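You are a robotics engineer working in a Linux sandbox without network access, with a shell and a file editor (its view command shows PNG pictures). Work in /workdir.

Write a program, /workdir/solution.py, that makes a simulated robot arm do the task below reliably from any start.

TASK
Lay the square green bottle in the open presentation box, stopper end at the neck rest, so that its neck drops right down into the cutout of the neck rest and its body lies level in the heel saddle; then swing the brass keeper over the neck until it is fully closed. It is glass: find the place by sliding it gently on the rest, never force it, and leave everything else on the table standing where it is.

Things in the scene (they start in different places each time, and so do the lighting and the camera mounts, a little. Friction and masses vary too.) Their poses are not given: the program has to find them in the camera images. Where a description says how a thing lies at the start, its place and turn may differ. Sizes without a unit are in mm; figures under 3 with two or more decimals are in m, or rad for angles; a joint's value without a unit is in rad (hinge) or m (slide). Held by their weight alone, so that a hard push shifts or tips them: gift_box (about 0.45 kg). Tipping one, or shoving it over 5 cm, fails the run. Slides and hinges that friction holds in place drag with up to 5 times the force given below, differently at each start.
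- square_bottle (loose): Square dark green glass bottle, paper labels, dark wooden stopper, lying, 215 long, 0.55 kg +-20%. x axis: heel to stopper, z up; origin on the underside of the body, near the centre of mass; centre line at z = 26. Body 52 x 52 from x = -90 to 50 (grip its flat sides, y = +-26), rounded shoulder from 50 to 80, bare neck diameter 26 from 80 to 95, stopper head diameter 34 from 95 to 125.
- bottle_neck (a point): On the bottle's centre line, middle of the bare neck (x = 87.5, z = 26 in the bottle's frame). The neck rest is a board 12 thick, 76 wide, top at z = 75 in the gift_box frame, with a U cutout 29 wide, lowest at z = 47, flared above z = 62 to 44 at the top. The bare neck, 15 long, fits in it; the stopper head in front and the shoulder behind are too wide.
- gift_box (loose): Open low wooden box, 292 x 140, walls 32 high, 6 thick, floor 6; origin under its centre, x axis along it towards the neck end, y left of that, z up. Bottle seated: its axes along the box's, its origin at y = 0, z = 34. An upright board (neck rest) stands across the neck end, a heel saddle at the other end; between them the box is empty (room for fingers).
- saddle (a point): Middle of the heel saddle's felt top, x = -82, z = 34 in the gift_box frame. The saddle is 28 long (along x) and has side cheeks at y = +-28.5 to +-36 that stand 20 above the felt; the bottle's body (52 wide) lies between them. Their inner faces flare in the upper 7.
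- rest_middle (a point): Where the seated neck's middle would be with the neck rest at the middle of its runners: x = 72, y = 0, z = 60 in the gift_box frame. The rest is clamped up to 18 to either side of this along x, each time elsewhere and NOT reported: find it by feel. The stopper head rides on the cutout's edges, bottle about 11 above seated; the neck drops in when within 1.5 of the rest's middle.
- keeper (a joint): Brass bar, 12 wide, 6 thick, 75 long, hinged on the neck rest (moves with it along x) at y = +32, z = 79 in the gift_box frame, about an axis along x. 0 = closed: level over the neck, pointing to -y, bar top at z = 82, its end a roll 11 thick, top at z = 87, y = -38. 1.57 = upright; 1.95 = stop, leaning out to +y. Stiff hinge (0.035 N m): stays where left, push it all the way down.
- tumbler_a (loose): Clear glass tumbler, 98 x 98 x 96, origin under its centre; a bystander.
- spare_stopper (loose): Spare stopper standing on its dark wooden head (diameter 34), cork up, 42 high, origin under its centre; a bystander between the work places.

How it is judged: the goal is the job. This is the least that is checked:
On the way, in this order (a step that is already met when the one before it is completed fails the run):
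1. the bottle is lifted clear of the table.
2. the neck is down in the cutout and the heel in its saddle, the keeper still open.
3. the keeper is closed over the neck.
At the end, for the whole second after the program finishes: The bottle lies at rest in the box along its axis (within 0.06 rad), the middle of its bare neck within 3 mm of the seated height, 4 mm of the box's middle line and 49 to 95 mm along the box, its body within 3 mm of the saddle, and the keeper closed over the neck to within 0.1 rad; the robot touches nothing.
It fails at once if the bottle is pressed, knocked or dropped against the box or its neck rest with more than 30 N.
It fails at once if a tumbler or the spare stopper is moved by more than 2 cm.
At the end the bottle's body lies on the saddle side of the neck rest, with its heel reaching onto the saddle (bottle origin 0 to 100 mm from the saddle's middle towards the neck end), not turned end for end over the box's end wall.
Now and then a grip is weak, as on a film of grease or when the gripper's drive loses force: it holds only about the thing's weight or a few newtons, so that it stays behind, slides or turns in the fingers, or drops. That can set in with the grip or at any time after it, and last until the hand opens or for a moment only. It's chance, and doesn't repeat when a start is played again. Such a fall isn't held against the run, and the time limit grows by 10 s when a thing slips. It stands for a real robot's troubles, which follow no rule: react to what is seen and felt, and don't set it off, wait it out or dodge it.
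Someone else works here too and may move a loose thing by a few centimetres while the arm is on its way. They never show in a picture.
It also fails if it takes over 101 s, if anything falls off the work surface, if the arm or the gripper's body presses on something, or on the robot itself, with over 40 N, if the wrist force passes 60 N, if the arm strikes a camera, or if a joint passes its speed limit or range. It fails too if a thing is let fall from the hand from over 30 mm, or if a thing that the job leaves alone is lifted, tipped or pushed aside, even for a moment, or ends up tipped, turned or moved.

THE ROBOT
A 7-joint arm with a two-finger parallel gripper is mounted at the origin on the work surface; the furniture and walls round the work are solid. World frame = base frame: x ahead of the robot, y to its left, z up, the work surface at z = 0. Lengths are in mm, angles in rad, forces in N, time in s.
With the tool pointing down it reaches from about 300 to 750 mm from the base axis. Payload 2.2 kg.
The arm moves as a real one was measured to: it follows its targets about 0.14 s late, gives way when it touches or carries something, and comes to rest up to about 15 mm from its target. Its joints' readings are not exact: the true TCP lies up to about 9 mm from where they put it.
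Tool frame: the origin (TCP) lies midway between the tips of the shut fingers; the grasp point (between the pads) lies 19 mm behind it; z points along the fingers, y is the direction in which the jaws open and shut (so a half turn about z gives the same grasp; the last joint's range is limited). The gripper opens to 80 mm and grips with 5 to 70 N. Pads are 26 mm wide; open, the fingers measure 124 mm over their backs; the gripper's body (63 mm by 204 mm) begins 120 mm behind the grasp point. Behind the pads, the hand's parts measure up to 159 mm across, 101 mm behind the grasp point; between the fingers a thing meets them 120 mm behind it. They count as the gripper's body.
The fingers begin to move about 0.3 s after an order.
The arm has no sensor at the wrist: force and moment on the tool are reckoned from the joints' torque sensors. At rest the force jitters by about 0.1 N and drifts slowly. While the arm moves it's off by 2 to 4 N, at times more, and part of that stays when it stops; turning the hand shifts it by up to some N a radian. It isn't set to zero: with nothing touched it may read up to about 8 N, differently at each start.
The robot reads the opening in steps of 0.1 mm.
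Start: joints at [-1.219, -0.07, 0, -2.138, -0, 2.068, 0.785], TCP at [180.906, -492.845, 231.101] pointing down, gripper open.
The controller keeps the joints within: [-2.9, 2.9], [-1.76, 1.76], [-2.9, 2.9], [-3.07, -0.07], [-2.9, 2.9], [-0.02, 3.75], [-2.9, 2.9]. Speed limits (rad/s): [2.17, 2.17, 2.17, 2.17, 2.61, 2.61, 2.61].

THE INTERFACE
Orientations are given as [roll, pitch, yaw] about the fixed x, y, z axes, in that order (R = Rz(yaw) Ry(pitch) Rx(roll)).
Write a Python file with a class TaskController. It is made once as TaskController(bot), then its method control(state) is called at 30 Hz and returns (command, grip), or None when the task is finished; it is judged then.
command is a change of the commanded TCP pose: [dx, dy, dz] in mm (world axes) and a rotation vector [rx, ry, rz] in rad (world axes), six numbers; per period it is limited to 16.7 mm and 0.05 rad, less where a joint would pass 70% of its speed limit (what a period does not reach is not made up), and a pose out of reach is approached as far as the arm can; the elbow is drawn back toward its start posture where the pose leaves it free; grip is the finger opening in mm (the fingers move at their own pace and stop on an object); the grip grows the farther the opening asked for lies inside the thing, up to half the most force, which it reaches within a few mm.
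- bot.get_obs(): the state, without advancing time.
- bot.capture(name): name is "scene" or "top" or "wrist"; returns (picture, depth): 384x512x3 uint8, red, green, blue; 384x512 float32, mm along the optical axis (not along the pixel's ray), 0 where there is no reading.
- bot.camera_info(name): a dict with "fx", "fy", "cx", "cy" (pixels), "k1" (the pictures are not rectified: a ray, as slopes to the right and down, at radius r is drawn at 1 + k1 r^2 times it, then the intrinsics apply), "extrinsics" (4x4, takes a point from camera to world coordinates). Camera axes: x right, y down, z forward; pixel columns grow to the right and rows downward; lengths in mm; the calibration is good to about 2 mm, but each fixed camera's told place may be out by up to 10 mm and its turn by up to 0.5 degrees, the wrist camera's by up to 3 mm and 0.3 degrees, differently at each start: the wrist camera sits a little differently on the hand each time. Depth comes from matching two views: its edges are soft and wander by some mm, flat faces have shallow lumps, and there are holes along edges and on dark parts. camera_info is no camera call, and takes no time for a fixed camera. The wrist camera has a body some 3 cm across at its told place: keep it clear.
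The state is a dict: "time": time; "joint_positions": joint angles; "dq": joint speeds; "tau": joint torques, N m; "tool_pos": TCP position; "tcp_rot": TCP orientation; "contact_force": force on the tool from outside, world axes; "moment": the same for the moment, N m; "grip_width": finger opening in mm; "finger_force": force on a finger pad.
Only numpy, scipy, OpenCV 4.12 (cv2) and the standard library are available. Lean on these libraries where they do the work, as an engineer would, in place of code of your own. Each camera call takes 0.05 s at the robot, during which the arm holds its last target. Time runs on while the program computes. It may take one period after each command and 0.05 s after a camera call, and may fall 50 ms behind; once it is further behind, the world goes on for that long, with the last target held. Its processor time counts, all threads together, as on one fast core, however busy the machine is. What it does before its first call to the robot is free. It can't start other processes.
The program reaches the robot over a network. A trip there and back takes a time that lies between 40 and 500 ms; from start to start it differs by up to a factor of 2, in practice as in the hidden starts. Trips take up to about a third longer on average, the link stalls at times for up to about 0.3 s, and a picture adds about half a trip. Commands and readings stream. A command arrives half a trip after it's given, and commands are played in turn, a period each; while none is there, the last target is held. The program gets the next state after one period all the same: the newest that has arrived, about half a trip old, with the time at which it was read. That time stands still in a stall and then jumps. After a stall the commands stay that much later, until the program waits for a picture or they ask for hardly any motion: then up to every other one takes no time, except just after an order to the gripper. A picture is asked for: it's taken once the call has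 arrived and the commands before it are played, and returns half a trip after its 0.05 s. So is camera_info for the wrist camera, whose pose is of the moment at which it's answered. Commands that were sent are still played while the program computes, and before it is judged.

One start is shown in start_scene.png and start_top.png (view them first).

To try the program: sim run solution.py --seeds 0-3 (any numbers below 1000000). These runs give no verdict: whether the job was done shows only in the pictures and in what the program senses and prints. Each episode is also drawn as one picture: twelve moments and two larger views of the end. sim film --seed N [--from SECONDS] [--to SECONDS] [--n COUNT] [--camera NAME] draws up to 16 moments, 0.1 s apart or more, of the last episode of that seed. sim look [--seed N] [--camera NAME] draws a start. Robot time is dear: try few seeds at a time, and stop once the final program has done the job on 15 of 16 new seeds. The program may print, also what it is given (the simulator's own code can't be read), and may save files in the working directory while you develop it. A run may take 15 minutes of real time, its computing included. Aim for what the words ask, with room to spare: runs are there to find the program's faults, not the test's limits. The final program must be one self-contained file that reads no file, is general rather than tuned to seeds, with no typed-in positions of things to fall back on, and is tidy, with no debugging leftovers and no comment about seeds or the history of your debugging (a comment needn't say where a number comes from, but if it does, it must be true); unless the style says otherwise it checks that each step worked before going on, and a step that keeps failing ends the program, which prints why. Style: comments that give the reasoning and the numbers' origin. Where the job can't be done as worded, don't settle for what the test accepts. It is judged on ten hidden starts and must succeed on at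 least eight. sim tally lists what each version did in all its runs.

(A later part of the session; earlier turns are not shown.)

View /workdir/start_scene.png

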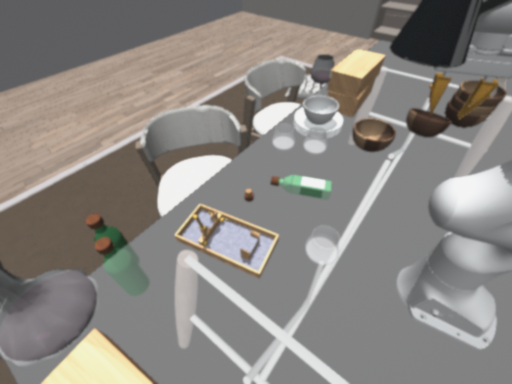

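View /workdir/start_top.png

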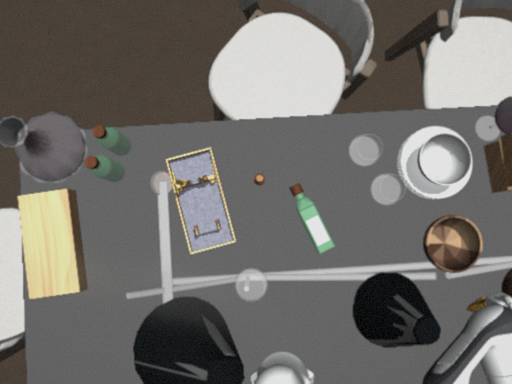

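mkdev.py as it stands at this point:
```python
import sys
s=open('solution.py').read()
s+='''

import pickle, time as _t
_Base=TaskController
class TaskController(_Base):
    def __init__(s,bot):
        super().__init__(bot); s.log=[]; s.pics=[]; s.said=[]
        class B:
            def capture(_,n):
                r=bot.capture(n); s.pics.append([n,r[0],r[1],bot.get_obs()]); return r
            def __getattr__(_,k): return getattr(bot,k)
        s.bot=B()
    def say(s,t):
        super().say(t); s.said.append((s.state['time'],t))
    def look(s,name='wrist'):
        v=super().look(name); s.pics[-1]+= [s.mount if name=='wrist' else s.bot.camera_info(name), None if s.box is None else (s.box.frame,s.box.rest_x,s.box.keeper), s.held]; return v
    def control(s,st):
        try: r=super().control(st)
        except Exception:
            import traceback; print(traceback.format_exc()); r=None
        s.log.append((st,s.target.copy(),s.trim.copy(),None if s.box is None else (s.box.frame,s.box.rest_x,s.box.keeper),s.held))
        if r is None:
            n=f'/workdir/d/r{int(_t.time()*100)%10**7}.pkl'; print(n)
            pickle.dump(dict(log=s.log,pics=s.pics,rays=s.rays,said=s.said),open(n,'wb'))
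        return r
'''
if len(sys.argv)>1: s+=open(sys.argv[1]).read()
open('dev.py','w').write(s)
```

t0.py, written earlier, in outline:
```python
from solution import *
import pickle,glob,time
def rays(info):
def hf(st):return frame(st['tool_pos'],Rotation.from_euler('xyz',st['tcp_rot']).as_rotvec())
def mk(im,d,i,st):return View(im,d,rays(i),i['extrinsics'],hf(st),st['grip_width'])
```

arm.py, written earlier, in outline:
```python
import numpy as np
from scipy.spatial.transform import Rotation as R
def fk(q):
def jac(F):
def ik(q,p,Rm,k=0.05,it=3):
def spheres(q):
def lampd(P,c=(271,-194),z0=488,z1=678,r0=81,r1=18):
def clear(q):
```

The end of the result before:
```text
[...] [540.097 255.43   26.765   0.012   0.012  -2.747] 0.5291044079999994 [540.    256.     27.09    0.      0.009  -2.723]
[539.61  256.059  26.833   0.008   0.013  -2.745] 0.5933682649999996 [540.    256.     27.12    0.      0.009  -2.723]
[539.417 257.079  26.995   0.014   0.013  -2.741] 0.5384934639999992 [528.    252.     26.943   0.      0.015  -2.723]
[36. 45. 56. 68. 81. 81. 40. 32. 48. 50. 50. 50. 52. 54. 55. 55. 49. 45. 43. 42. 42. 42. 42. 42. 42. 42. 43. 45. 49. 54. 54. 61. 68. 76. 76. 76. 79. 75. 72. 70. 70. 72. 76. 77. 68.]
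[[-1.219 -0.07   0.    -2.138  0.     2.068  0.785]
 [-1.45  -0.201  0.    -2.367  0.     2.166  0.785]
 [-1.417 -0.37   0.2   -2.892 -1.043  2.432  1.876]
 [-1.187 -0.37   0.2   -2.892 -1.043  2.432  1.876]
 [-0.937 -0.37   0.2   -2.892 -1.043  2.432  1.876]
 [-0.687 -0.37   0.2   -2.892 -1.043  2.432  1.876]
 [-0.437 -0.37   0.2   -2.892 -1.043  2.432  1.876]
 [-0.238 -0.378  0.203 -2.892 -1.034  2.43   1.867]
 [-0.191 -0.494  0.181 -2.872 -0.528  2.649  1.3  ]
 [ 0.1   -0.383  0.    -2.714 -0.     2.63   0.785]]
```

```bash
cd /workdir; python3 mkdev.py; time sim run dev.py --seeds 0
```

```text
seed 0: ran (86.68 s, 2.52 s of it while the program computed)
  peaks (forces smoothed over 0.04 s; joint_speed as a share of its limit): {'wrist_N': 6.5, 'joint_speed': 0.71}
  printed:
    [ 20.5 s] gripped at 50.4 mm with 35 N
    [ 29.9 s] over the box: bottle slid 0.4 mm, turned 0.004 rad; box off by 3.5 mm
    [ 34.2 s] over the box: bottle slid 0.3 mm, turned 0.003 rad; box off by 3.4 mm
    [ 40.2 s] resting at 12.0 mm, [-0.3  2.1  0. ] N
    [ 42.8 s] slid to 11.9 mm, [-0.7  0.5  0.2] N
    [ 44.4 s] lowered to 7.1 mm, [-4.7 -0.6  3.2] N
    [ 44.7 s] misfit [[-7.3, 0.1, 9.5], [-7.3, 0.2, 4.4]]
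    [ 50.4 s] resting at 13.1 mm, [ 0.5 -0.3  0.8] N
    [ 53.1 s] slid to 12.1 mm, [ 0.2 -0.7 -0.8] N
    [ 54.6 s] lowered to 2.6 mm, [-1.   0.8  2.6] N
    [ 54.8 s] misfit [[0.1, 0.0, -0.1], [0.2, -0.4, 4.3]]
    [ 60.6 s] resting at 14.8 mm, [ 1.9 -2.3 -0.4] N
    [ 63.3 s] slid to 14.3 mm, [ 0.2 -2.9  1.2] N
    [ 64.3 s] lowered to 12.5 mm, [-2.3 -3.9  6.3] N
    [ 64.6 s] misfit [[-5.7, 0.1, 10.5], [-5.7, 1.9, 14.2]]
    [ 67.7 s] laying the bottle in: the neck does not drop into the cutout
    [ 74.0 s] seated; neck and heel are off by [[-1.5, -0.2, -0.1], [-1.5, 0.0, 0.4]] mm
    [ 82.6 s] keeper pressed with [-0.7 -0.9  2.8] N
    [ 85.1 s] done: the bottle is seated and the keeper closed
    /workdir/d/r2356938.pkl
seed 0 drawn, picture: /workdir/pics/film_7_0.png
1 run

real	1m30.921s
user	0m0.028s
sys	0m0.000s
```

View /workdir/pics/film_7_0.png

```bash
cd /workdir; cat > tr.py <<'E'
from t0 import *
import sys
np.set_printoptions(suppress=True,linewidth=220,precision=1,floatmode='fixed')
D=pickle.load(open(sys.argv[1],'rb'));a,b,n=float(sys.argv[2]),float(sys.argv[3]),int(sys.argv[4])
ref=None
for st,tg,tr,bx,held in D['log'][::n]:
    if a<=st['time']<=b:
        if ref is None: ref=Box(*bx).seat();f0=st['contact_force'];m0=st['moment'];H=held if held is not None else np.eye(4)
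        Rm=ref[:3,:3];p=hand_pose(hf(st),tg[3])
        print('%.2f'%st['time'],'pos',into(ref,(hf(st)@H)[:3,3]),'tgt',into(ref,(hand_frame(tg)@H)[:3,3]),'trim',tr[:3]@Rm,'aerr',(p-tg)[3:]*1000,'F',(st['contact_force']-f0)@Rm,'M',(st['moment']-m0)@Rm*10,'w %.1f %.0f'%(st['grip_width'],st['finger_force']))
E
cat > pv.py <<'E'
import pickle,sys,cv2,numpy as np
D=pickle.load(open(sys.argv[1],'rb'));ims=[]
for p in D['pics']:
    if len(sys.argv)>2 and not float(sys.argv[2])<=p[3]['time']<=float(sys.argv[3]):continue
    im=p[1][...,::-1].copy();cv2.putText(im,'%.1f'%p[3]['time'],(5,20),0,.7,(0,255,255),2);ims.append(im)
while len(ims)%4:ims.append(ims[0]*0)
cv2.imwrite('m.png',np.vstack([np.hstack(ims[i:i+4]) for i in range(0,len(ims),4)]))
E
python3 tr.py d/r2356938.pkl 30 55 6; python3 pv.py d/r2356938.pkl
```

View /workdir/m.png

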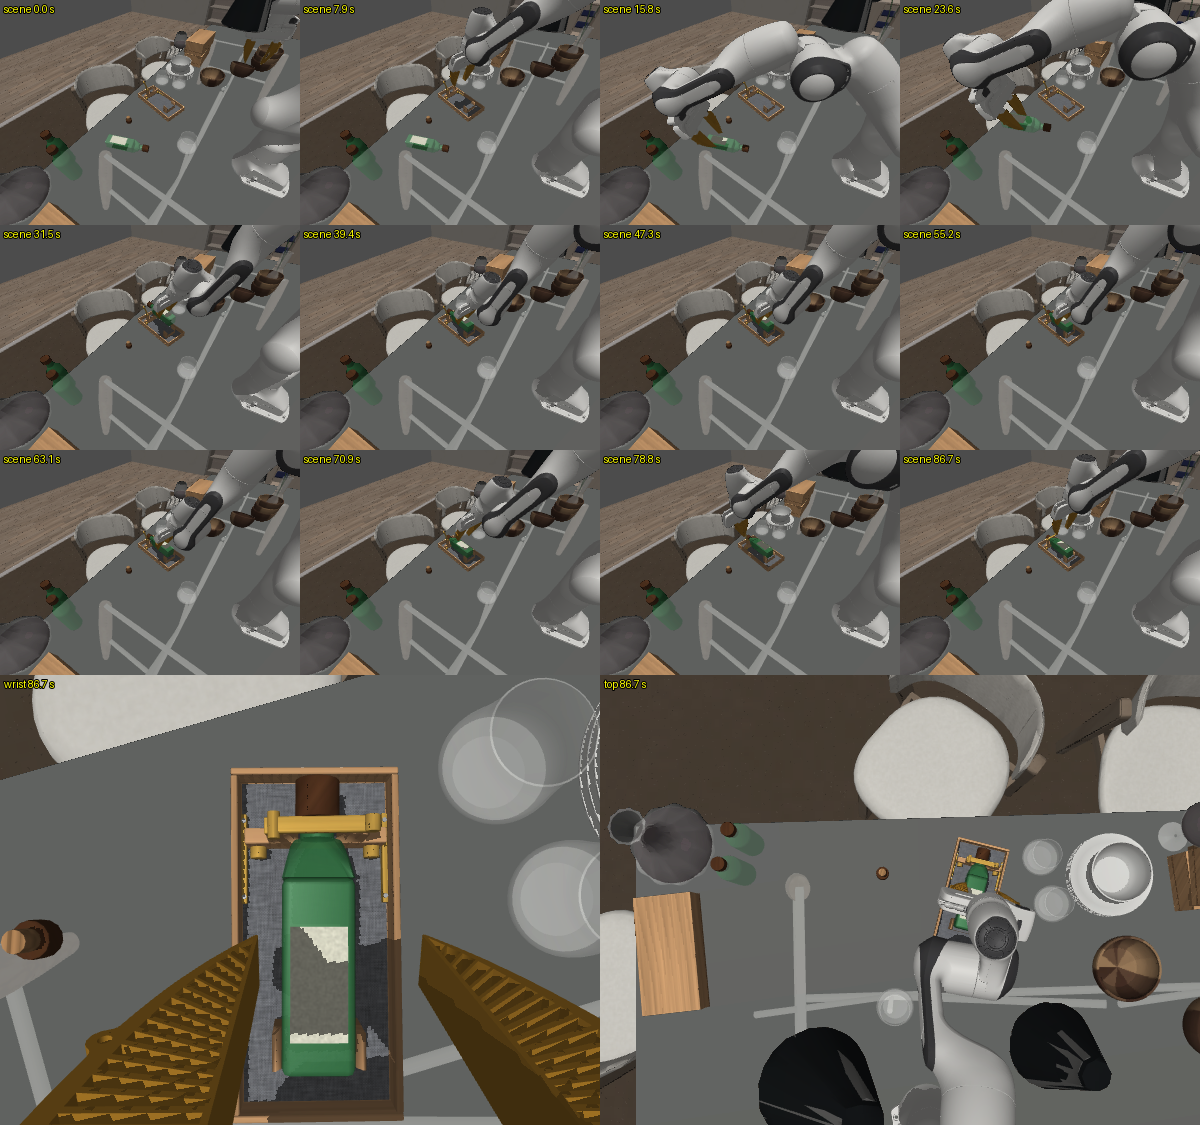

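```text
30.06 pos [ -6.0 -14.6 121.2] tgt [ -5.9  -7.4 121.7] trim [ 7.3 -8.7 17.6] aerr [-27.9  -1.3  11.1] F [0.0 0.0 0.0] M [0.0 0.0 0.0] w 50.4 35
30.15 pos [ -6.0 -14.4 121.2] tgt [ -4.6  -4.7 122.1] trim [ 7.3 -8.7 17.6] aerr [-30.4  44.5  16.7] F [0.2 0.4 0.5] M [ 0.9 -0.8  0.5] w 50.4 35
30.47 pos [ -6.0 -13.8 121.2] tgt [ -4.5  -4.5 118.7] trim [ 7.3 -8.7 17.6] aerr [-20.7  37.0  17.3] F [ 2.2 -1.2  0.2] M [-1.0 -3.3 -2.0] w 50.4 35
30.65 pos [ -6.5  -8.5 121.4] tgt [ -4.5  -3.7 103.8] trim [ 7.3 -8.7 17.6] aerr [-11.4  11.5  17.7] F [-0.2 -1.0 -0.5] M [-1.0  0.9 -1.1] w 50.4 35
30.87 pos [ -6.8  -5.9 121.4] tgt [-4.5 -2.5 81.8] trim [ 7.3 -8.7 17.6] aerr [-8.9  3.3 18.3] F [ 0.4 -1.6  1.6] M [-0.6 -2.0 -1.8] w 50.4 35
31.07 pos [ -7.5  -8.4 114.8] tgt [-4.5 -1.4 59.8] trim [ 7.3 -8.7 17.6] aerr [-12.7 -10.1  15.4] F [-0.1 -2.0  0.1] M [-1.5  0.3 -2.1] w 50.4 35
31.26 pos [-7.2 -9.0 95.8] tgt [-4.5 -0.4 40.7] trim [ 7.3 -8.7 17.6] aerr [-14.6 -17.5  16.3] F [ 2.1 -1.1 -0.9] M [-0.2 -2.4 -2.2] w 50.4 35
31.45 pos [-10.7  -6.6  71.2] tgt [-4.5 -0.0 33.1] trim [ 7.3 -8.7 17.6] aerr [-13.4 -17.9  13.6] F [ 0.1 -1.7 -0.2] M [-0.3  0.1 -1.9] w 50.4 35
31.65 pos [-14.9  -7.3  49.4] tgt [-4.5 -0.0 33.0] trim [ 7.3 -8.7 17.6] aerr [-16.5 -14.4  11.1] F [ 0.2 -1.2  0.0] M [ 0.6 -0.6 -1.7] w 50.4 35
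31.82 pos [-14.1 -10.4  39.2] tgt [-4.5 -0.0 33.0] trim [ 7.7 -8.2 17.3] aerr [-20.9 -11.5   9.2] F [ 0.3 -1.7  0.4] M [ 0.0 -0.8 -2.0] w 50.4 35
32.07 pos [-12.0  -8.7  39.4] tgt [-4.5 -0.0 33.0] trim [10.2 -5.2 15.4] aerr [-20.3 -12.3  11.9] F [ 0.7 -0.7  0.2] M [ 1.1 -1.4 -1.2] w 50.4 35
32.27 pos [-11.0  -8.6  39.2] tgt [-4.5 -0.0 33.0] trim [12.1 -2.5 13.5] aerr [-19.4 -12.9  12.6] F [ 0.8 -1.4  0.7] M [ 0.4 -1.9 -2.0] w 50.4 35
32.47 pos [-9.7 -6.2 38.4] tgt [-4.5 -0.0 33.0] trim [13.8 -0.2 11.8] aerr [-19.0  -9.2  12.5] F [-0.9 -1.2 -1.0] M [-0.3  2.3 -1.1] w 50.4 35
32.67 pos [-7.6 -2.8 36.6] tgt [-4.5 -0.0 33.0] trim [15.0  1.3 10.3] aerr [-18.3  -1.1   8.5] F [ 0.8 -3.3  0.2] M [-3.1 -1.5 -3.5] w 50.4 35
32.86 pos [-5.6 -0.3 34.8] tgt [-4.5 -0.0 33.0] trim [15.6  1.9  9.4] aerr [-12.5   4.3   3.3] F [-2.2 -1.9  0.8] M [-1.1  2.2 -0.9] w 50.4 35
33.07 pos [-4.1  1.1 32.9] tgt [-4.5 -0.0 33.0] trim [15.7  1.6  9.1] aerr [-5.4  7.4 -1.8] F [-0.9 -1.3  1.7] M [-0.1 -0.8 -0.8] w 50.4 35
33.26 pos [-3.3  1.5 31.5] tgt [-4.5 -0.0 33.0] trim [15.3  0.8  9.5] aerr [ 0.4  7.1 -5.0] F [ 0.3 -1.4  0.4] M [-1.0 -1.5 -1.4] w 50.4 35
33.47 pos [-2.9  1.2 30.7] tgt [-4.5 -0.0 33.0] trim [14.8  0.1 10.3] aerr [ 4.8  4.4 -5.7] F [ 0.4 -0.6  0.4] M [ 0.4 -1.8 -0.7] w 50.4 35
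33.67 pos [-2.6  0.7 30.8] tgt [-4.5 -0.0 33.0] trim [14.1 -0.3 11.2] aerr [ 5.6  1.8 -4.4] F [ 0.4 -0.7 -0.6] M [-0.4 -0.5 -0.9] w 50.4 35
33.86 pos [-2.3  0.2 30.9] tgt [-4.5  0.0 33.0] trim [13.3 -0.5 12.0] aerr [ 6.1 -0.8 -2.9] F [ 0.0 -0.8  0.3] M [ 0.1 -0.9 -0.7] w 50.4 35
34.39 pos [-1.7 -0.4 31.4] tgt [-4.8 -0.4 32.9] trim [13.3 -0.5 12.0] aerr [  8.0 -17.7  -1.2] F [ 0.7 -1.4 -0.1] M [-0.9 -1.3 -1.8] w 50.4 35
34.73 pos [-1.5 -0.7 31.5] tgt [-5.6 -1.4 32.8] trim [13.3 -0.5 12.0] aerr [  8.1 -45.3  -2.8] F [ 0.5 -1.1  0.8] M [ 0.1 -1.9 -1.4] w 50.4 35
34.95 pos [ 1.2 -0.7 33.7] tgt [-5.9 -1.8 32.7] trim [13.3 -0.5 12.0] aerr [ -0.0 -44.6   2.8] F [ 1.3 -1.0 -1.3] M [-1.2 -0.9 -1.6] w 50.4 35
35.15 pos [ 2.9  1.4 34.7] tgt [-5.9 -1.6 29.9] trim [13.3 -0.5 12.0] aerr [ -0.0 -20.4   5.4] F [ 0.8 -1.0 -2.1] M [-2.3  0.5 -1.0] w 50.4 35
35.34 pos [ 1.7  0.6 33.5] tgt [-5.9 -1.6 28.3] trim [13.3 -0.5 12.0] aerr [  1.4 -10.2   4.5] F [ 0.3 -1.4 -0.2] M [-2.5 -0.4 -1.1] w 50.4 35
35.54 pos [ 0.6 -0.0 32.0] tgt [-5.9 -1.3 22.9] trim [13.3 -0.5 12.0] aerr [ 0.7 -7.5  4.7] F [ 0.2 -2.4 -0.3] M [-3.9 -0.3 -1.9] w 50.4 35
35.75 pos [ 0.5 -2.4 30.0] tgt [-5.8 -0.9 16.6] trim [13.3 -0.5 12.0] aerr [-0.9 -7.2  5.7] F [-0.0 -1.7  0.4] M [-2.6 -0.7 -1.2] w 50.4 35
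35.95 pos [ 0.4 -2.6 25.3] tgt [-5.8 -0.8 14.0] trim [13.3 -0.5 12.0] aerr [ 1.1 -7.9  6.4] F [ 0.4 -0.7  1.7] M [-0.7 -2.2 -0.6] w 50.4 35
36.15 pos [-0.4 -1.3 18.7] tgt [-5.8 -0.8 13.9] trim [13.3 -0.5 12.0] aerr [ 3.5 -8.1  4.7] F [ 1.3 -0.4  0.7] M [-0.6 -2.9 -0.9] w 50.4 35
36.35 pos [-0.4 -0.3 15.0] tgt [-5.8 -0.8 13.9] trim [13.1 -0.4 11.9] aerr [ 0.4 -5.7  3.5] F [-0.6 -0.8 -0.9] M [-1.8  1.3 -0.1] w 50.4 35
36.55 pos [ 0.4 -0.7 14.8] tgt [-5.8 -0.8 13.9] trim [11.2 -0.3 11.5] aerr [-0.3 -5.9  3.7] F [-0.1 -0.7  0.0] M [-1.5 -0.2 -0.4] w 50.4 35
36.74 pos [ 1.0 -1.0 15.1] tgt [-5.8 -0.8 13.9] trim [ 9.2 -0.1 11.0] aerr [-0.6 -5.7  4.2] F [-1.2 -0.8 -0.6] M [-2.0  1.9  0.2] w 50.4 35
36.95 pos [-0.0 -2.5 14.0] tgt [-5.8 -0.8 13.9] trim [ 7.2  0.4 10.6] aerr [-1.5 -4.8  2.9] F [ 0.8 -0.1  0.7] M [-0.4 -1.9 -0.3] w 50.4 35
37.15 pos [-1.9 -0.5 12.5] tgt [-5.8 -0.8 13.9] trim [ 5.6  0.8 11.0] aerr [-0.4 -1.7 -0.5] F [ 0.7 -1.6  1.3] M [-2.2 -2.6 -1.5] w 50.4 35
37.33 pos [-2.7  1.1 11.9] tgt [-5.8 -0.8 13.9] trim [ 4.6  0.1 11.7] aerr [ 2.2  0.0 -1.9] F [ 1.4 -4.2  1.2] M [-7.4 -3.6 -3.9] w 50.4 35
37.54 pos [-2.7  1.1 11.8] tgt [-5.8 -0.8 13.9] trim [ 3.6 -0.7 12.5] aerr [ 2.8  1.6 -1.1] F [ 2.1 -4.1  1.7] M [-7.0 -5.3 -4.2] w 50.4 35
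37.74 pos [-3.1  0.6 11.5] tgt [-5.8 -0.8 13.9] trim [ 2.6 -1.5 13.3] aerr [ 2.0  3.1 -0.3] F [ 1.3 -4.1  2.4] M [-6.0 -4.6 -3.8] w 50.4 35
37.94 pos [-4.7 -0.6 10.2] tgt [-5.8 -0.8 13.9] trim [ 1.9 -1.8 14.4] aerr [ 0.1  3.7 -2.2] F [ 0.3 -0.7 -0.1] M [-2.0 -0.8 -0.5] w 50.4 35
38.14 pos [-5.3 -1.2  9.7] tgt [-5.8 -0.8 13.9] trim [ 1.5 -1.6 15.7] aerr [ 0.5  3.8 -2.0] F [ 0.4 -1.1 -0.1] M [-2.3 -1.5 -0.7] w 50.4 35
38.34 pos [-5.3 -1.1  9.7] tgt [-5.8 -0.8 13.9] trim [ 1.3 -1.4 17.1] aerr [ 0.1  2.6 -2.0] F [ 1.5 -1.0 -0.0] M [-1.9 -2.9 -1.1] w 50.4 35
38.55 pos [-5.3 -1.1  9.9] tgt [-5.8 -0.8 13.6] trim [ 1.3 -1.4 17.1] aerr [-0.6 -0.4 -1.6] F [ 1.5 -0.9 -0.2] M [-2.1 -2.5 -1.4] w 50.4 35
38.73 pos [-5.3 -0.9 10.9] tgt [-5.8 -0.7 11.8] trim [ 1.3 -1.4 17.1] aerr [-1.2 -2.4 -0.2] F [ 1.2 -0.3 -0.4] M [-1.2 -1.9 -0.7] w 50.4 35
38.94 pos [-5.5 -0.8 11.2] tgt [-5.8 -0.6 10.1] trim [ 1.3 -1.4 17.1] aerr [-1.3 -2.8 -0.1] F [ 1.7  0.0 -1.2] M [-1.2 -1.9 -0.6] w 50.4 35
39.15 pos [-6.4 -1.0 10.6] tgt [-5.8 -0.5  8.3] trim [ 1.3 -1.4 17.1] aerr [-1.6 -2.8 -0.7] F [ 0.1  1.3 -0.0] M [ 1.3 -0.8  1.3] w 50.4 35
39.35 pos [-7.2 -1.0 10.0] tgt [-5.8 -0.4  6.6] trim [ 1.3 -1.4 17.1] aerr [-1.6 -2.2 -0.7] F [-0.3  0.6 -0.4] M [0.1 0.1 1.0] w 50.4 35
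39.52 pos [-7.8 -0.8  9.6] tgt [-5.8 -0.3  4.8] trim [ 1.3 -1.4 17.1] aerr [-1.6 -1.6 -0.5] F [0.3 0.4 0.1] M [ 0.0 -1.1  0.5] w 50.4 35
39.74 pos [-8.3 -0.8  9.3] tgt [-5.8 -0.2  3.1] trim [ 1.3 -1.4 17.1] aerr [-1.2 -1.1  0.4] F [0.6 0.5 1.2] M [ 0.7 -2.6  0.5] w 50.4 35
39.94 pos [-8.7 -0.8  9.1] tgt [-5.8 -0.2  1.9] trim [ 1.3 -1.4 17.1] aerr [-0.8 -0.7  1.5] F [0.8 1.0 0.9] M [ 1.4 -2.7  1.2] w 50.4 35
40.15 pos [-9.1 -0.8  8.9] tgt [-5.8 -0.2  1.9] trim [ 1.3 -1.4 17.1] aerr [-0.2 -0.6  2.7] F [0.6 0.6 0.1] M [ 0.6 -2.2  1.1] w 50.4 35
40.35 pos [-9.3 -0.9  8.8] tgt [-5.0 -0.2  1.9] trim [ 1.3 -1.4 17.1] aerr [ 0.5 -0.7  3.5] F [0.9 0.5 0.3] M [ 0.9 -2.8  1.2] w 50.4 35
40.55 pos [-9.3 -1.0  8.8] tgt [-4.2 -0.2  1.9] trim [ 1.3 -1.4 17.1] aerr [ 0.9 -1.1  3.5] F [0.5 0.9 0.6] M [ 1.6 -2.0  1.6] w 50.4 35
40.73 pos [-9.3 -0.9  8.8] tgt [-3.4 -0.2  1.9] trim [ 1.3 -1.4 17.1] aerr [ 0.6 -0.8  3.5] F [-0.1  0.7  0.9] M [ 1.3 -1.1  1.6] w 50.4 35
40.93 pos [-9.1 -0.9  8.9] tgt [-2.6 -0.2  1.9] trim [ 1.3 -1.4 17.1] aerr [ 0.0 -0.2  3.6] F [-0.8  0.9  0.9] M [ 1.3 -0.3  1.9] w 50.4 35
41.13 pos [-9.0 -0.8  8.9] tgt [-1.8 -0.2  1.9] trim [ 1.3 -1.4 17.1] aerr [-0.5  0.2  3.7] F [-0.3  0.7  0.7] M [ 0.9 -0.6  1.2] w 50.4 35
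41.34 pos [-8.9 -0.7  9.0] tgt [-1.0 -0.2  1.9] trim [ 1.3 -1.4 17.1] aerr [-1.0  0.7  3.8] F [0.4 0.6 0.3] M [ 0.3 -1.2  0.6] w 50.4 35
41.55 pos [-8.9 -0.6  8.9] tgt [-0.2 -0.2  1.9] trim [ 1.3 -1.4 17.1] aerr [-1.0  0.9  3.7] F [-0.1  0.8  0.3] M [ 0.5 -0.4  1.1] w 50.4 35
41.74 pos [-8.9 -0.6  8.9] tgt [ 0.6 -0.2  1.9] trim [ 1.3 -1.4 17.1] aerr [-0.7  0.9  3.6] F [-0.1  0.7  0.2] M [-0.1 -0.2  1.1] w 50.4 35
41.95 pos [-8.8 -0.5  8.9] tgt [ 1.4 -0.2  2.0] trim [ 1.3 -1.4 17.1] aerr [-0.2  0.8  3.6] F [0.2 0.1 0.3] M [-1.0 -0.6  0.5] w 50.4 35
42.14 pos [-8.8 -0.5  8.8] tgt [ 2.2 -0.2  2.0] trim [ 1.3 -1.4 17.1] aerr [0.1 0.8 3.5] F [ 0.3 -0.0 -0.2] M [-1.7 -0.4  0.4] w 50.4 35
42.33 pos [-8.8 -0.4  8.8] tgt [ 3.0 -0.2  2.0] trim [ 1.3 -1.4 17.1] aerr [0.5 0.7 3.5] F [ 0.3 -0.6 -0.1] M [-2.8 -0.5 -0.2] w 50.4 35
42.54 pos [-8.7 -0.3  8.8] tgt [ 3.7 -0.2  2.0] trim [ 1.3 -1.4 17.1] aerr [0.8 0.7 3.5] F [ 0.3 -0.7  0.3] M [-2.8 -0.9 -0.3] w 50.4 35
42.75 pos [-8.7 -0.3  8.8] tgt [ 3.7 -0.2  2.0] trim [ 1.3 -1.4 17.1] aerr [1.2 0.6 3.4] F [ 0.7 -0.8  0.1] M [-3.2 -1.4 -0.4] w 50.4 35
42.95 pos [-8.7 -0.3  8.8] tgt [ 3.7 -0.1  0.8] trim [ 1.3 -1.4 17.1] aerr [1.4 0.6 3.4] F [ 0.7 -0.8  0.4] M [-3.2 -1.4 -0.3] w 50.4 35
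43.15 pos [-8.7 -0.3  8.8] tgt [ 3.7  0.0 -1.0] trim [ 1.3 -1.4 17.1] aerr [1.5 0.6 3.4] F [ 0.9 -0.9  0.5] M [-3.3 -1.9 -0.6] w 50.4 35
43.34 pos [-8.8 -0.2  8.0] tgt [ 3.7  0.1 -2.8] trim [ 1.3 -1.4 17.1] aerr [1.5 0.4 2.2] F [ 0.6 -0.5  0.3] M [-3.0 -1.7 -0.0] w 50.4 35
43.54 pos [-8.9 -0.0  6.9] tgt [ 3.7  0.2 -4.6] trim [ 1.3 -1.4 17.1] aerr [ 2.4 -0.1  1.3] F [-1.2 -1.3  1.3] M [-4.1 -0.2  0.0] w 50.4 35
43.75 pos [-8.7  0.0  6.2] tgt [ 3.7  0.3 -6.3] trim [ 1.3 -1.4 17.1] aerr [2.5 0.2 2.3] F [-2.9 -1.4  2.8] M [-3.7  0.9  0.5] w 50.4 35
43.88 pos [-8.6  0.0  5.8] tgt [ 3.7  0.4 -8.1] trim [ 1.3 -1.4 17.1] aerr [2.5 0.4 3.1] F [-2.1 -1.8  2.3] M [-4.9  0.3 -0.4] w 50.4 35
44.14 pos [-8.3  0.1  4.8] tgt [ 3.7  0.4 -9.0] trim [ 1.3 -1.4 17.1] aerr [2.7 0.8 4.9] F [-1.9 -2.9  2.5] M [-7.1 -0.3 -2.1] w 50.3 35
44.35 pos [-8.1  0.1  4.0] tgt [ 3.7  0.4 -9.0] trim [ 1.3 -1.4 17.1] aerr [2.7 1.1 6.5] F [-3.9 -3.1  3.0] M [-7.4  1.9 -1.4] w 50.3 35
45.05 pos [-7.9  0.1  3.7] tgt [ 3.7  0.3 -6.5] trim [ 1.3 -1.4 17.1] aerr [2.8 1.4 7.1] F [-4.0 -3.1  3.4] M [-7.4  1.9 -1.7] w 50.3 35
45.25 pos [-7.9  0.1  3.7] tgt [ 3.7 -0.1  0.3] trim [ 1.3 -1.4 17.1] aerr [2.7 1.3 7.2] F [-4.0 -2.8  3.0] M [-6.4  2.2 -1.2] w 50.4 35
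45.46 pos [-7.8  0.0  3.7] tgt [ 3.7 -0.5  8.1] trim [ 1.3 -1.4 17.1] aerr [3.0 1.2 7.3] F [-4.0 -1.8  1.9] M [-4.0  3.7 -0.1] w 50.4 35
45.56 pos [-7.4  0.0  4.1] tgt [ 3.7 -0.7 12.4] trim [ 1.3 -1.4 17.1] aerr [3.0 1.2 8.1] F [-3.4 -1.7  1.7] M [-3.4  3.1 -0.1] w 50.4 35
45.85 pos [-3.6 -0.2  6.7] tgt [ 3.6 -0.7 13.0] trim [ 1.3 -1.4 17.1] aerr [2.4 0.8 9.4] F [-0.5  0.3  0.2] M [-0.1  0.5  1.2] w 50.4 35
46.05 pos [-1.7 -0.9  9.1] tgt [-0.8 -0.6 13.4] trim [ 1.3 -1.4 17.1] aerr [-0.4  0.7 22.4] F [ 0.2 -0.7 -0.6] M [-2.1 -0.0 -0.4] w 50.4 35
46.26 pos [-2.9 -0.9  9.9] tgt [-5.1 -0.6 13.9] trim [ 1.3 -1.4 17.1] aerr [-2.3  1.1 28.5] F [-0.3 -0.7 -0.4] M [-1.9  0.4 -0.0] w 50.4 35
46.46 pos [-5.8 -0.7 10.4] tgt [-5.2 -0.6 13.9] trim [ 1.3 -1.4 17.1] aerr [-3.0  1.0 14.7] F [-0.1 -1.4 -2.1] M [-3.8  1.2 -0.9] w 50.4 35
46.63 pos [-6.3 -0.7 12.0] tgt [-5.2 -0.6 13.9] trim [ 1.3 -1.4 17.2] aerr [-3.3  1.6 11.6] F [ 1.1 -1.6  0.0] M [-3.2 -2.5 -1.6] w 50.4 35
46.86 pos [-6.4 -0.7 12.2] tgt [-5.2 -0.6 13.9] trim [ 1.8 -1.3 17.9] aerr [-3.4  1.6 11.2] F [ 1.7 -1.4 -0.1] M [-2.9 -3.4 -1.7] w 50.4 35
47.05 pos [-7.3 -0.8 11.7] tgt [-5.2 -0.6 13.9] trim [ 2.5 -1.2 18.0] aerr [-3.6  1.4  7.4] F [ 0.1 -0.5 -0.7] M [-1.8 -0.7 -0.2] w 50.4 35
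47.25 pos [-8.2 -0.8 11.8] tgt [-5.2 -0.6 13.9] trim [ 3.4 -1.1 18.0] aerr [-3.4  1.2  2.8] F [-0.0  0.3  0.5] M [ 0.0 -1.7  0.5] w 50.4 35
47.45 pos [-8.9 -0.7 12.0] tgt [-5.2 -0.6 13.9] trim [ 4.6 -1.1 18.0] aerr [-2.0  0.5 -0.4] F [ 0.1 -0.6  0.6] M [-1.3 -2.0 -0.2] w 50.4 35
47.65 pos [-8.5  0.5 12.3] tgt [-5.2 -0.6 13.9] trim [ 5.8 -1.3 18.0] aerr [ 0.4  0.4 -2.0] F [ 0.2 -1.8  0.3] M [-3.4 -2.1 -1.4] w 50.4 35
47.83 pos [-7.8  1.0 12.9] tgt [-5.2 -0.6 13.9] trim [ 6.9 -1.9 17.9] aerr [ 1.2  0.5 -1.9] F [-0.1 -2.1  0.7] M [-4.0 -1.8 -1.8] w 50.4 35
48.06 pos [-6.9  1.3 13.5] tgt [-5.2 -0.6 13.9] trim [ 7.8 -2.5 17.9] aerr [ 1.6  0.9 -0.6] F [ 1.7 -1.4  0.1] M [-3.1 -3.8 -2.0] w 50.4 35
48.26 pos [-6.2  1.4 14.1] tgt [-5.2 -0.6 13.9] trim [ 8.4 -3.2 17.9] aerr [1.6 1.4 0.5] F [-0.4 -2.2  0.3] M [-3.9 -1.0 -1.3] w 50.4 35
48.45 pos [-5.7  0.9 14.4] tgt [-5.2 -0.6 13.9] trim [ 8.7 -3.9 17.7] aerr [0.5 1.6 0.8] F [ 0.7 -1.6  0.2] M [-3.1 -2.4 -1.4] w 50.4 35
48.65 pos [-5.3  0.1 14.6] tgt [-5.2 -0.6 13.9] trim [ 8.8 -4.3 17.5] aerr [-0.8  1.5  0.6] F [ 0.2 -1.1 -0.1] M [-2.6 -1.5 -0.7] w 50.4 35
48.83 pos [-5.3 -0.4 14.6] tgt [-5.2 -0.5 13.1] trim [ 8.8 -4.3 17.5] aerr [-1.7  1.5  0.3] F [ 0.5 -0.1  0.9] M [-0.4 -3.0 -0.1] w 50.4 35
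49.04 pos [-5.3 -0.5 14.6] tgt [-5.2 -0.4 11.3] trim [ 8.8 -4.3 17.5] aerr [-2.1  1.7  0.2] F [0.5 0.4 0.7] M [ 0.1 -2.6  0.4] w 50.4 35
49.25 pos [-5.3 -0.4 14.5] tgt [-5.2 -0.3  9.6] trim [ 8.8 -4.3 17.5] aerr [-2.1  2.2  0.1] F [0.1 0.1 1.2] M [-0.1 -2.5  0.4] w 50.4 35
49.46 pos [-5.3 -0.3 14.5] tgt [-5.2 -0.2  7.8] trim [ 8.8 -4.3 17.5] aerr [-2.2  2.7 -0.0] F [0.3 0.1 1.0] M [-0.2 -2.7  0.3] w 50.4 35
49.65 pos [-5.3 -0.3 14.5] tgt [-5.2 -0.1  6.0] trim [ 8.8 -4.3 17.5] aerr [-2.3  3.1 -0.1] F [ 0.5 -0.0  0.5] M [-0.7 -2.6 -0.0] w 50.4 35
49.85 pos [-5.4 -0.2 14.4] tgt [-5.2 -0.0  4.3] trim [ 8.8 -4.3 17.5] aerr [-2.3  3.5 -0.3] F [ 0.8 -0.5  0.7] M [-1.3 -3.1 -0.4] w 50.4 35
50.05 pos [-5.9 -0.2 13.1] tgt [-5.1  0.0  2.5] trim [ 8.8 -4.3 17.5] aerr [-2.4  3.4 -2.5] F [1.2 0.0 0.6] M [-0.6 -3.7 -0.3] w 50.4 35
50.26 pos [-7.0 -0.1 10.8] tgt [-5.1  0.1  2.0] trim [ 8.8 -4.3 17.5] aerr [-2.4  3.0 -6.5] F [ 0.6 -0.5  0.8] M [-1.2 -3.1 -0.4] w 50.4 35
50.46 pos [-7.2 -0.2 10.1] tgt [-4.9  0.1  2.0] trim [ 8.8 -4.3 17.5] aerr [-2.5  2.9 -7.4] F [ 1.0 -0.5  1.3] M [-1.4 -4.9 -0.8] w 50.4 35
50.65 pos [-7.2 -0.2 10.1] tgt [-4.1  0.1  2.0] trim [ 8.8 -4.3 17.5] aerr [-2.5  3.0 -7.5] F [ 1.0 -0.5  1.2] M [-1.6 -5.0 -0.8] w 50.4 35
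50.73 pos [-7.2 -0.2 10.1] tgt [-3.3  0.1  2.0] trim [ 8.8 -4.3 17.5] aerr [-2.5  3.0 -7.5] F [ 1.0 -0.7  1.3] M [-1.7 -5.0 -1.0] w 50.4 35
51.06 pos [-7.2 -0.2 10.0] tgt [-2.5  0.1  2.0] trim [ 8.8 -4.3 17.5] aerr [-2.6  3.3 -7.5] F [ 0.9 -0.8  1.2] M [-1.9 -4.9 -1.1] w 50.4 35
51.26 pos [-7.2 -0.1 10.0] tgt [-1.7  0.1  2.0] trim [ 8.8 -4.3 17.5] aerr [-2.7  3.5 -7.5] F [ 0.7 -0.7  1.2] M [-1.8 -4.6 -0.9] w 50.4 35
51.45 pos [-7.2 -0.2 10.1] tgt [-0.9  0.1  2.0] trim [ 8.8 -4.3 17.5] aerr [-2.8  3.7 -7.4] F [ 0.5 -0.5  0.9] M [-1.6 -3.6 -0.7] w 50.4 35
51.64 pos [-7.0 -0.1 10.1] tgt [-0.1  0.1  2.0] trim [ 8.8 -4.3 17.5] aerr [-2.9  3.9 -7.3] F [ 0.7 -0.4  1.2] M [-1.4 -3.6 -0.9] w 50.4 35
51.85 pos [-6.6 -0.1 10.1] tgt [0.7 0.1 2.0] trim [ 8.8 -4.3 17.5] aerr [-2.9  4.0 -7.0] F [ 1.0 -1.2  0.7] M [-2.6 -3.8 -1.6] w 50.4 35
52.06 pos [-5.7 -0.1 10.0] tgt [1.5 0.1 2.0] trim [ 8.8 -4.3 17.5] aerr [-3.0  4.0 -6.5] F [-0.3 -2.0 -0.6] M [-4.7 -0.6 -1.7] w 50.4 35
52.26 pos [-4.7 -0.1  9.9] tgt [2.2 0.1 2.0] trim [ 8.8 -4.3 17.5] aerr [-3.0  4.0 -6.0] F [-0.1 -2.0 -2.1] M [-5.3  0.3 -1.7] w 50.4 35
52.45 pos [-3.7 -0.1  9.8] tgt [3.0 0.1 2.0] trim [ 8.8 -4.3 17.5] aerr [-2.9  3.9 -5.5] F [-0.3 -2.6 -1.5] M [-5.9  0.0 -1.8] w 50.4 35
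52.65 pos [-2.7  0.2  9.4] tgt [3.8 0.1 2.0] trim [ 8.8 -4.3 17.5] aerr [-2.4  3.6 -5.4] F [ 1.1 -2.3 -1.7] M [-5.4 -1.6 -2.2] w 50.4 35
52.85 pos [-1.8 -0.1  9.0] tgt [4.4 0.1 2.0] trim [ 8.8 -4.3 17.5] aerr [-2.4  3.3 -5.2] F [ 1.4 -1.6 -1.2] M [-4.0 -2.6 -1.7] w 50.4 35
53.05 pos [-0.9 -0.1  9.1] tgt [4.4 0.1 2.0] trim [ 8.8 -4.3 17.5] aerr [-2.3  3.3 -4.6] F [ 0.8 -1.1 -0.4] M [-2.9 -2.2 -1.0] w 50.4 35
53.25 pos [-0.3 -0.1  9.1] tgt [4.4 0.2 0.2] trim [ 8.8 -4.3 17.5] aerr [-2.3  3.2 -4.2] F [ 1.1 -0.8  0.7] M [-1.8 -3.7 -0.9] w 50.4 35
53.45 pos [-0.3 -0.2  8.5] tgt [ 4.4  0.3 -1.6] trim [ 8.8 -4.3 17.5] aerr [-2.3  3.0 -5.0] F [-0.0 -0.6  1.8] M [-1.3 -2.8 -0.1] w 50.4 35
53.66 pos [-0.6 -0.6  7.0] tgt [ 4.4  0.4 -3.3] trim [ 8.8 -4.3 17.5] aerr [-2.2  2.3 -7.3] F [ 0.2 -1.4 -0.5] M [-3.5 -1.4 -0.9] w 50.4 35
53.85 pos [-1.4 -0.5  4.6] tgt [ 4.4  0.5 -5.1] trim [ 8.8 -4.3 17.5] aerr [ -1.9   1.7 -10.9] F [-0.4 -2.5  0.5] M [-4.6 -1.5 -1.4] w 50.4 35
54.04 pos [-1.4 -0.3  2.7] tgt [ 4.4  0.6 -6.9] trim [ 8.8 -4.3 17.5] aerr [ -1.6   1.4 -11.4] F [-0.1 -2.1  1.4] M [-3.6 -2.7 -1.3] w 50.4 35
54.25 pos [-1.4 -0.2  0.9] tgt [ 4.4  0.7 -8.7] trim [ 8.8 -4.3 17.5] aerr [ -1.3   1.2 -11.4] F [-0.1 -2.0  2.7] M [-2.6 -3.9 -1.2] w 50.4 35
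54.45 pos [-1.1 -0.1 -0.2] tgt [ 4.4  0.7 -9.0] trim [ 8.8 -4.3 17.5] aerr [-0.7  1.0 -9.8] F [-0.3  0.4  3.5] M [ 0.9 -4.5  0.9] w 50.4 35
```

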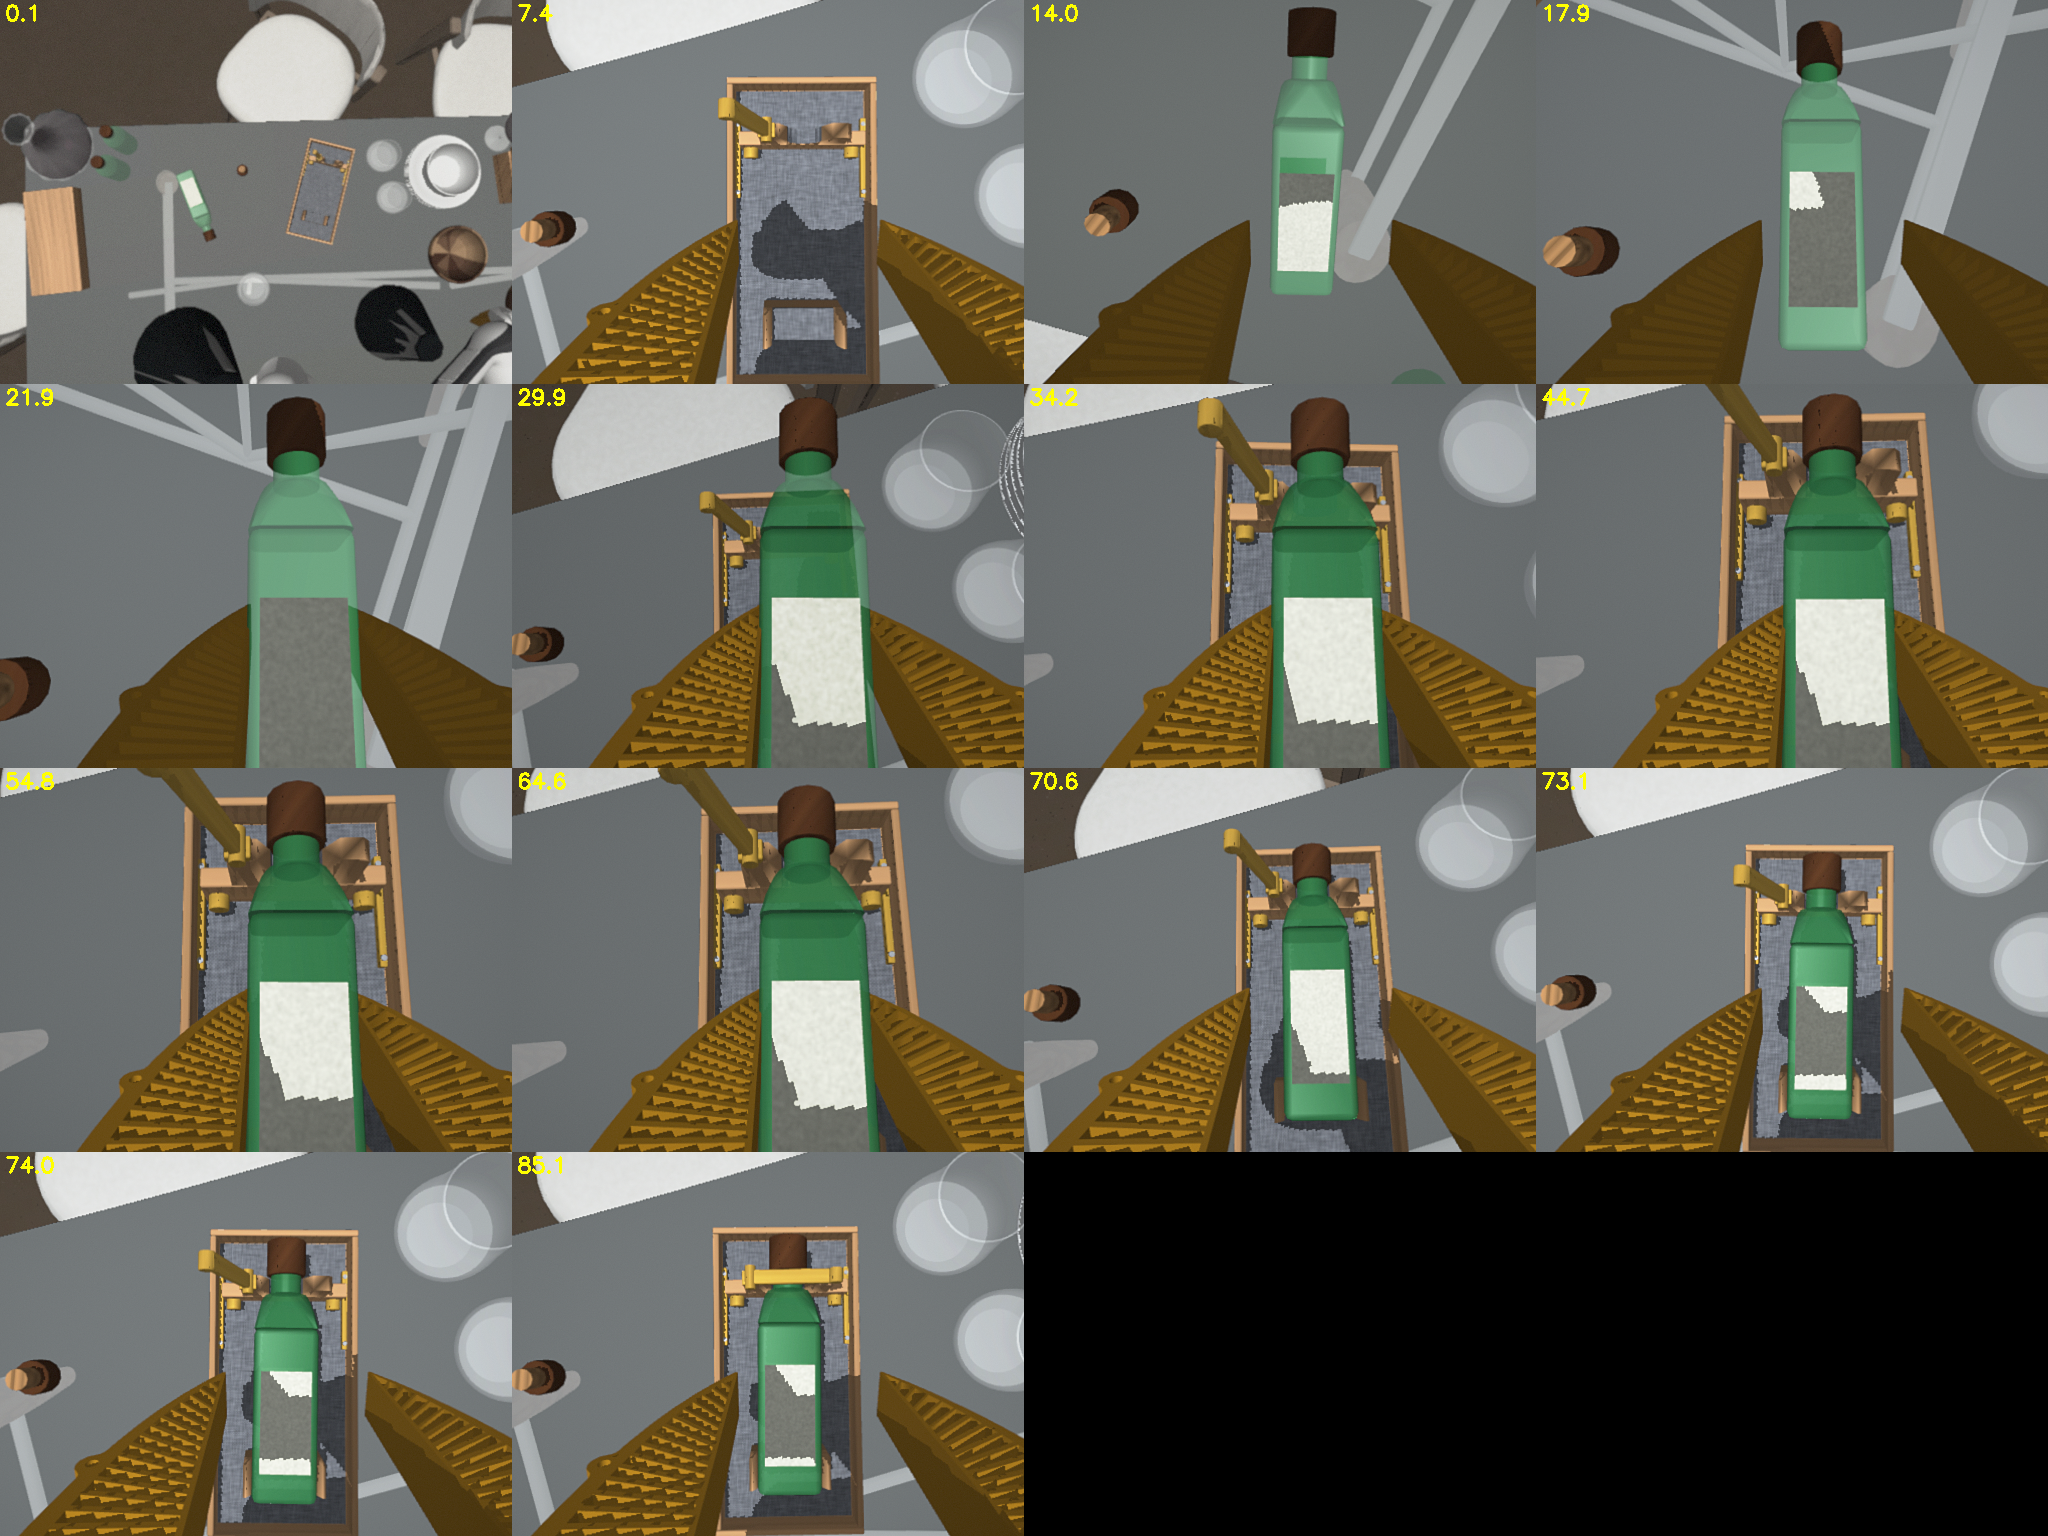

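```bash
cd /workdir; cat > an13.py <<'E'
from t0 import *
import arm
arm.TL=312.3
np.set_printoptions(suppress=True,linewidth=200,precision=1)
rows=[]
D=pickle.load(open('d/r2356938.pkl','rb'))['log']
sets=[[(s,hand_frame(tg+tr),h is not None) for s,tg,tr,b,h in D]]
for f in('p1','p2'):
    l=pickle.load(open(f'd/{f}.pkl','rb'))[0];o=[]
    for s,p,Q in l:
        T=np.eye(4);T[:3,:3]=Q;T[:3,3]=p;o.append((s,T,False))
    sets.append(o)
for L in sets:
  for n in range(10,len(L)-5):
    s=L[n][0];T=L[n-4][1];H=hf(s);q=s['joint_positions'];J=arm.jac(arm.fk(q))
    e=np.r_[(T[:3,3]-H[:3,3])/1000,Rotation.from_matrix(T[:3,:3]@H[:3,:3].T).as_rotvec()]
    rows.append((np.linalg.pinv(J)@e,s['dq'],L[n][2],q,s['time']))
E=np.array([r[0] for r in rows]);V=np.array([r[1] for r in rows]);Hd=np.array([r[2] for r in rows])
img=np.zeros((800,1600,3),np.uint8)
for j in range(7):
    ox,oy=200+400*(j%4),200+400*(j//4)
    for k in range(-40,41,10):cv2.line(img,(ox-190,oy-4*k),(ox+190,oy-4*k),(60,60,60))
    cv2.line(img,(ox,oy-190),(ox,oy+190),(60,60,60))
    for e,v,h in zip(E[:,j],V[:,j],Hd):
        if abs(v)<.15 and abs(e)<.048: cv2.circle(img,(int(ox+v*1250),int(oy-e*4000)),1,(0,0,255) if h else (0,255,0))
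cv2.imwrite('m.png',img)
E
python3 an13.py
```

View /workdir/m.png

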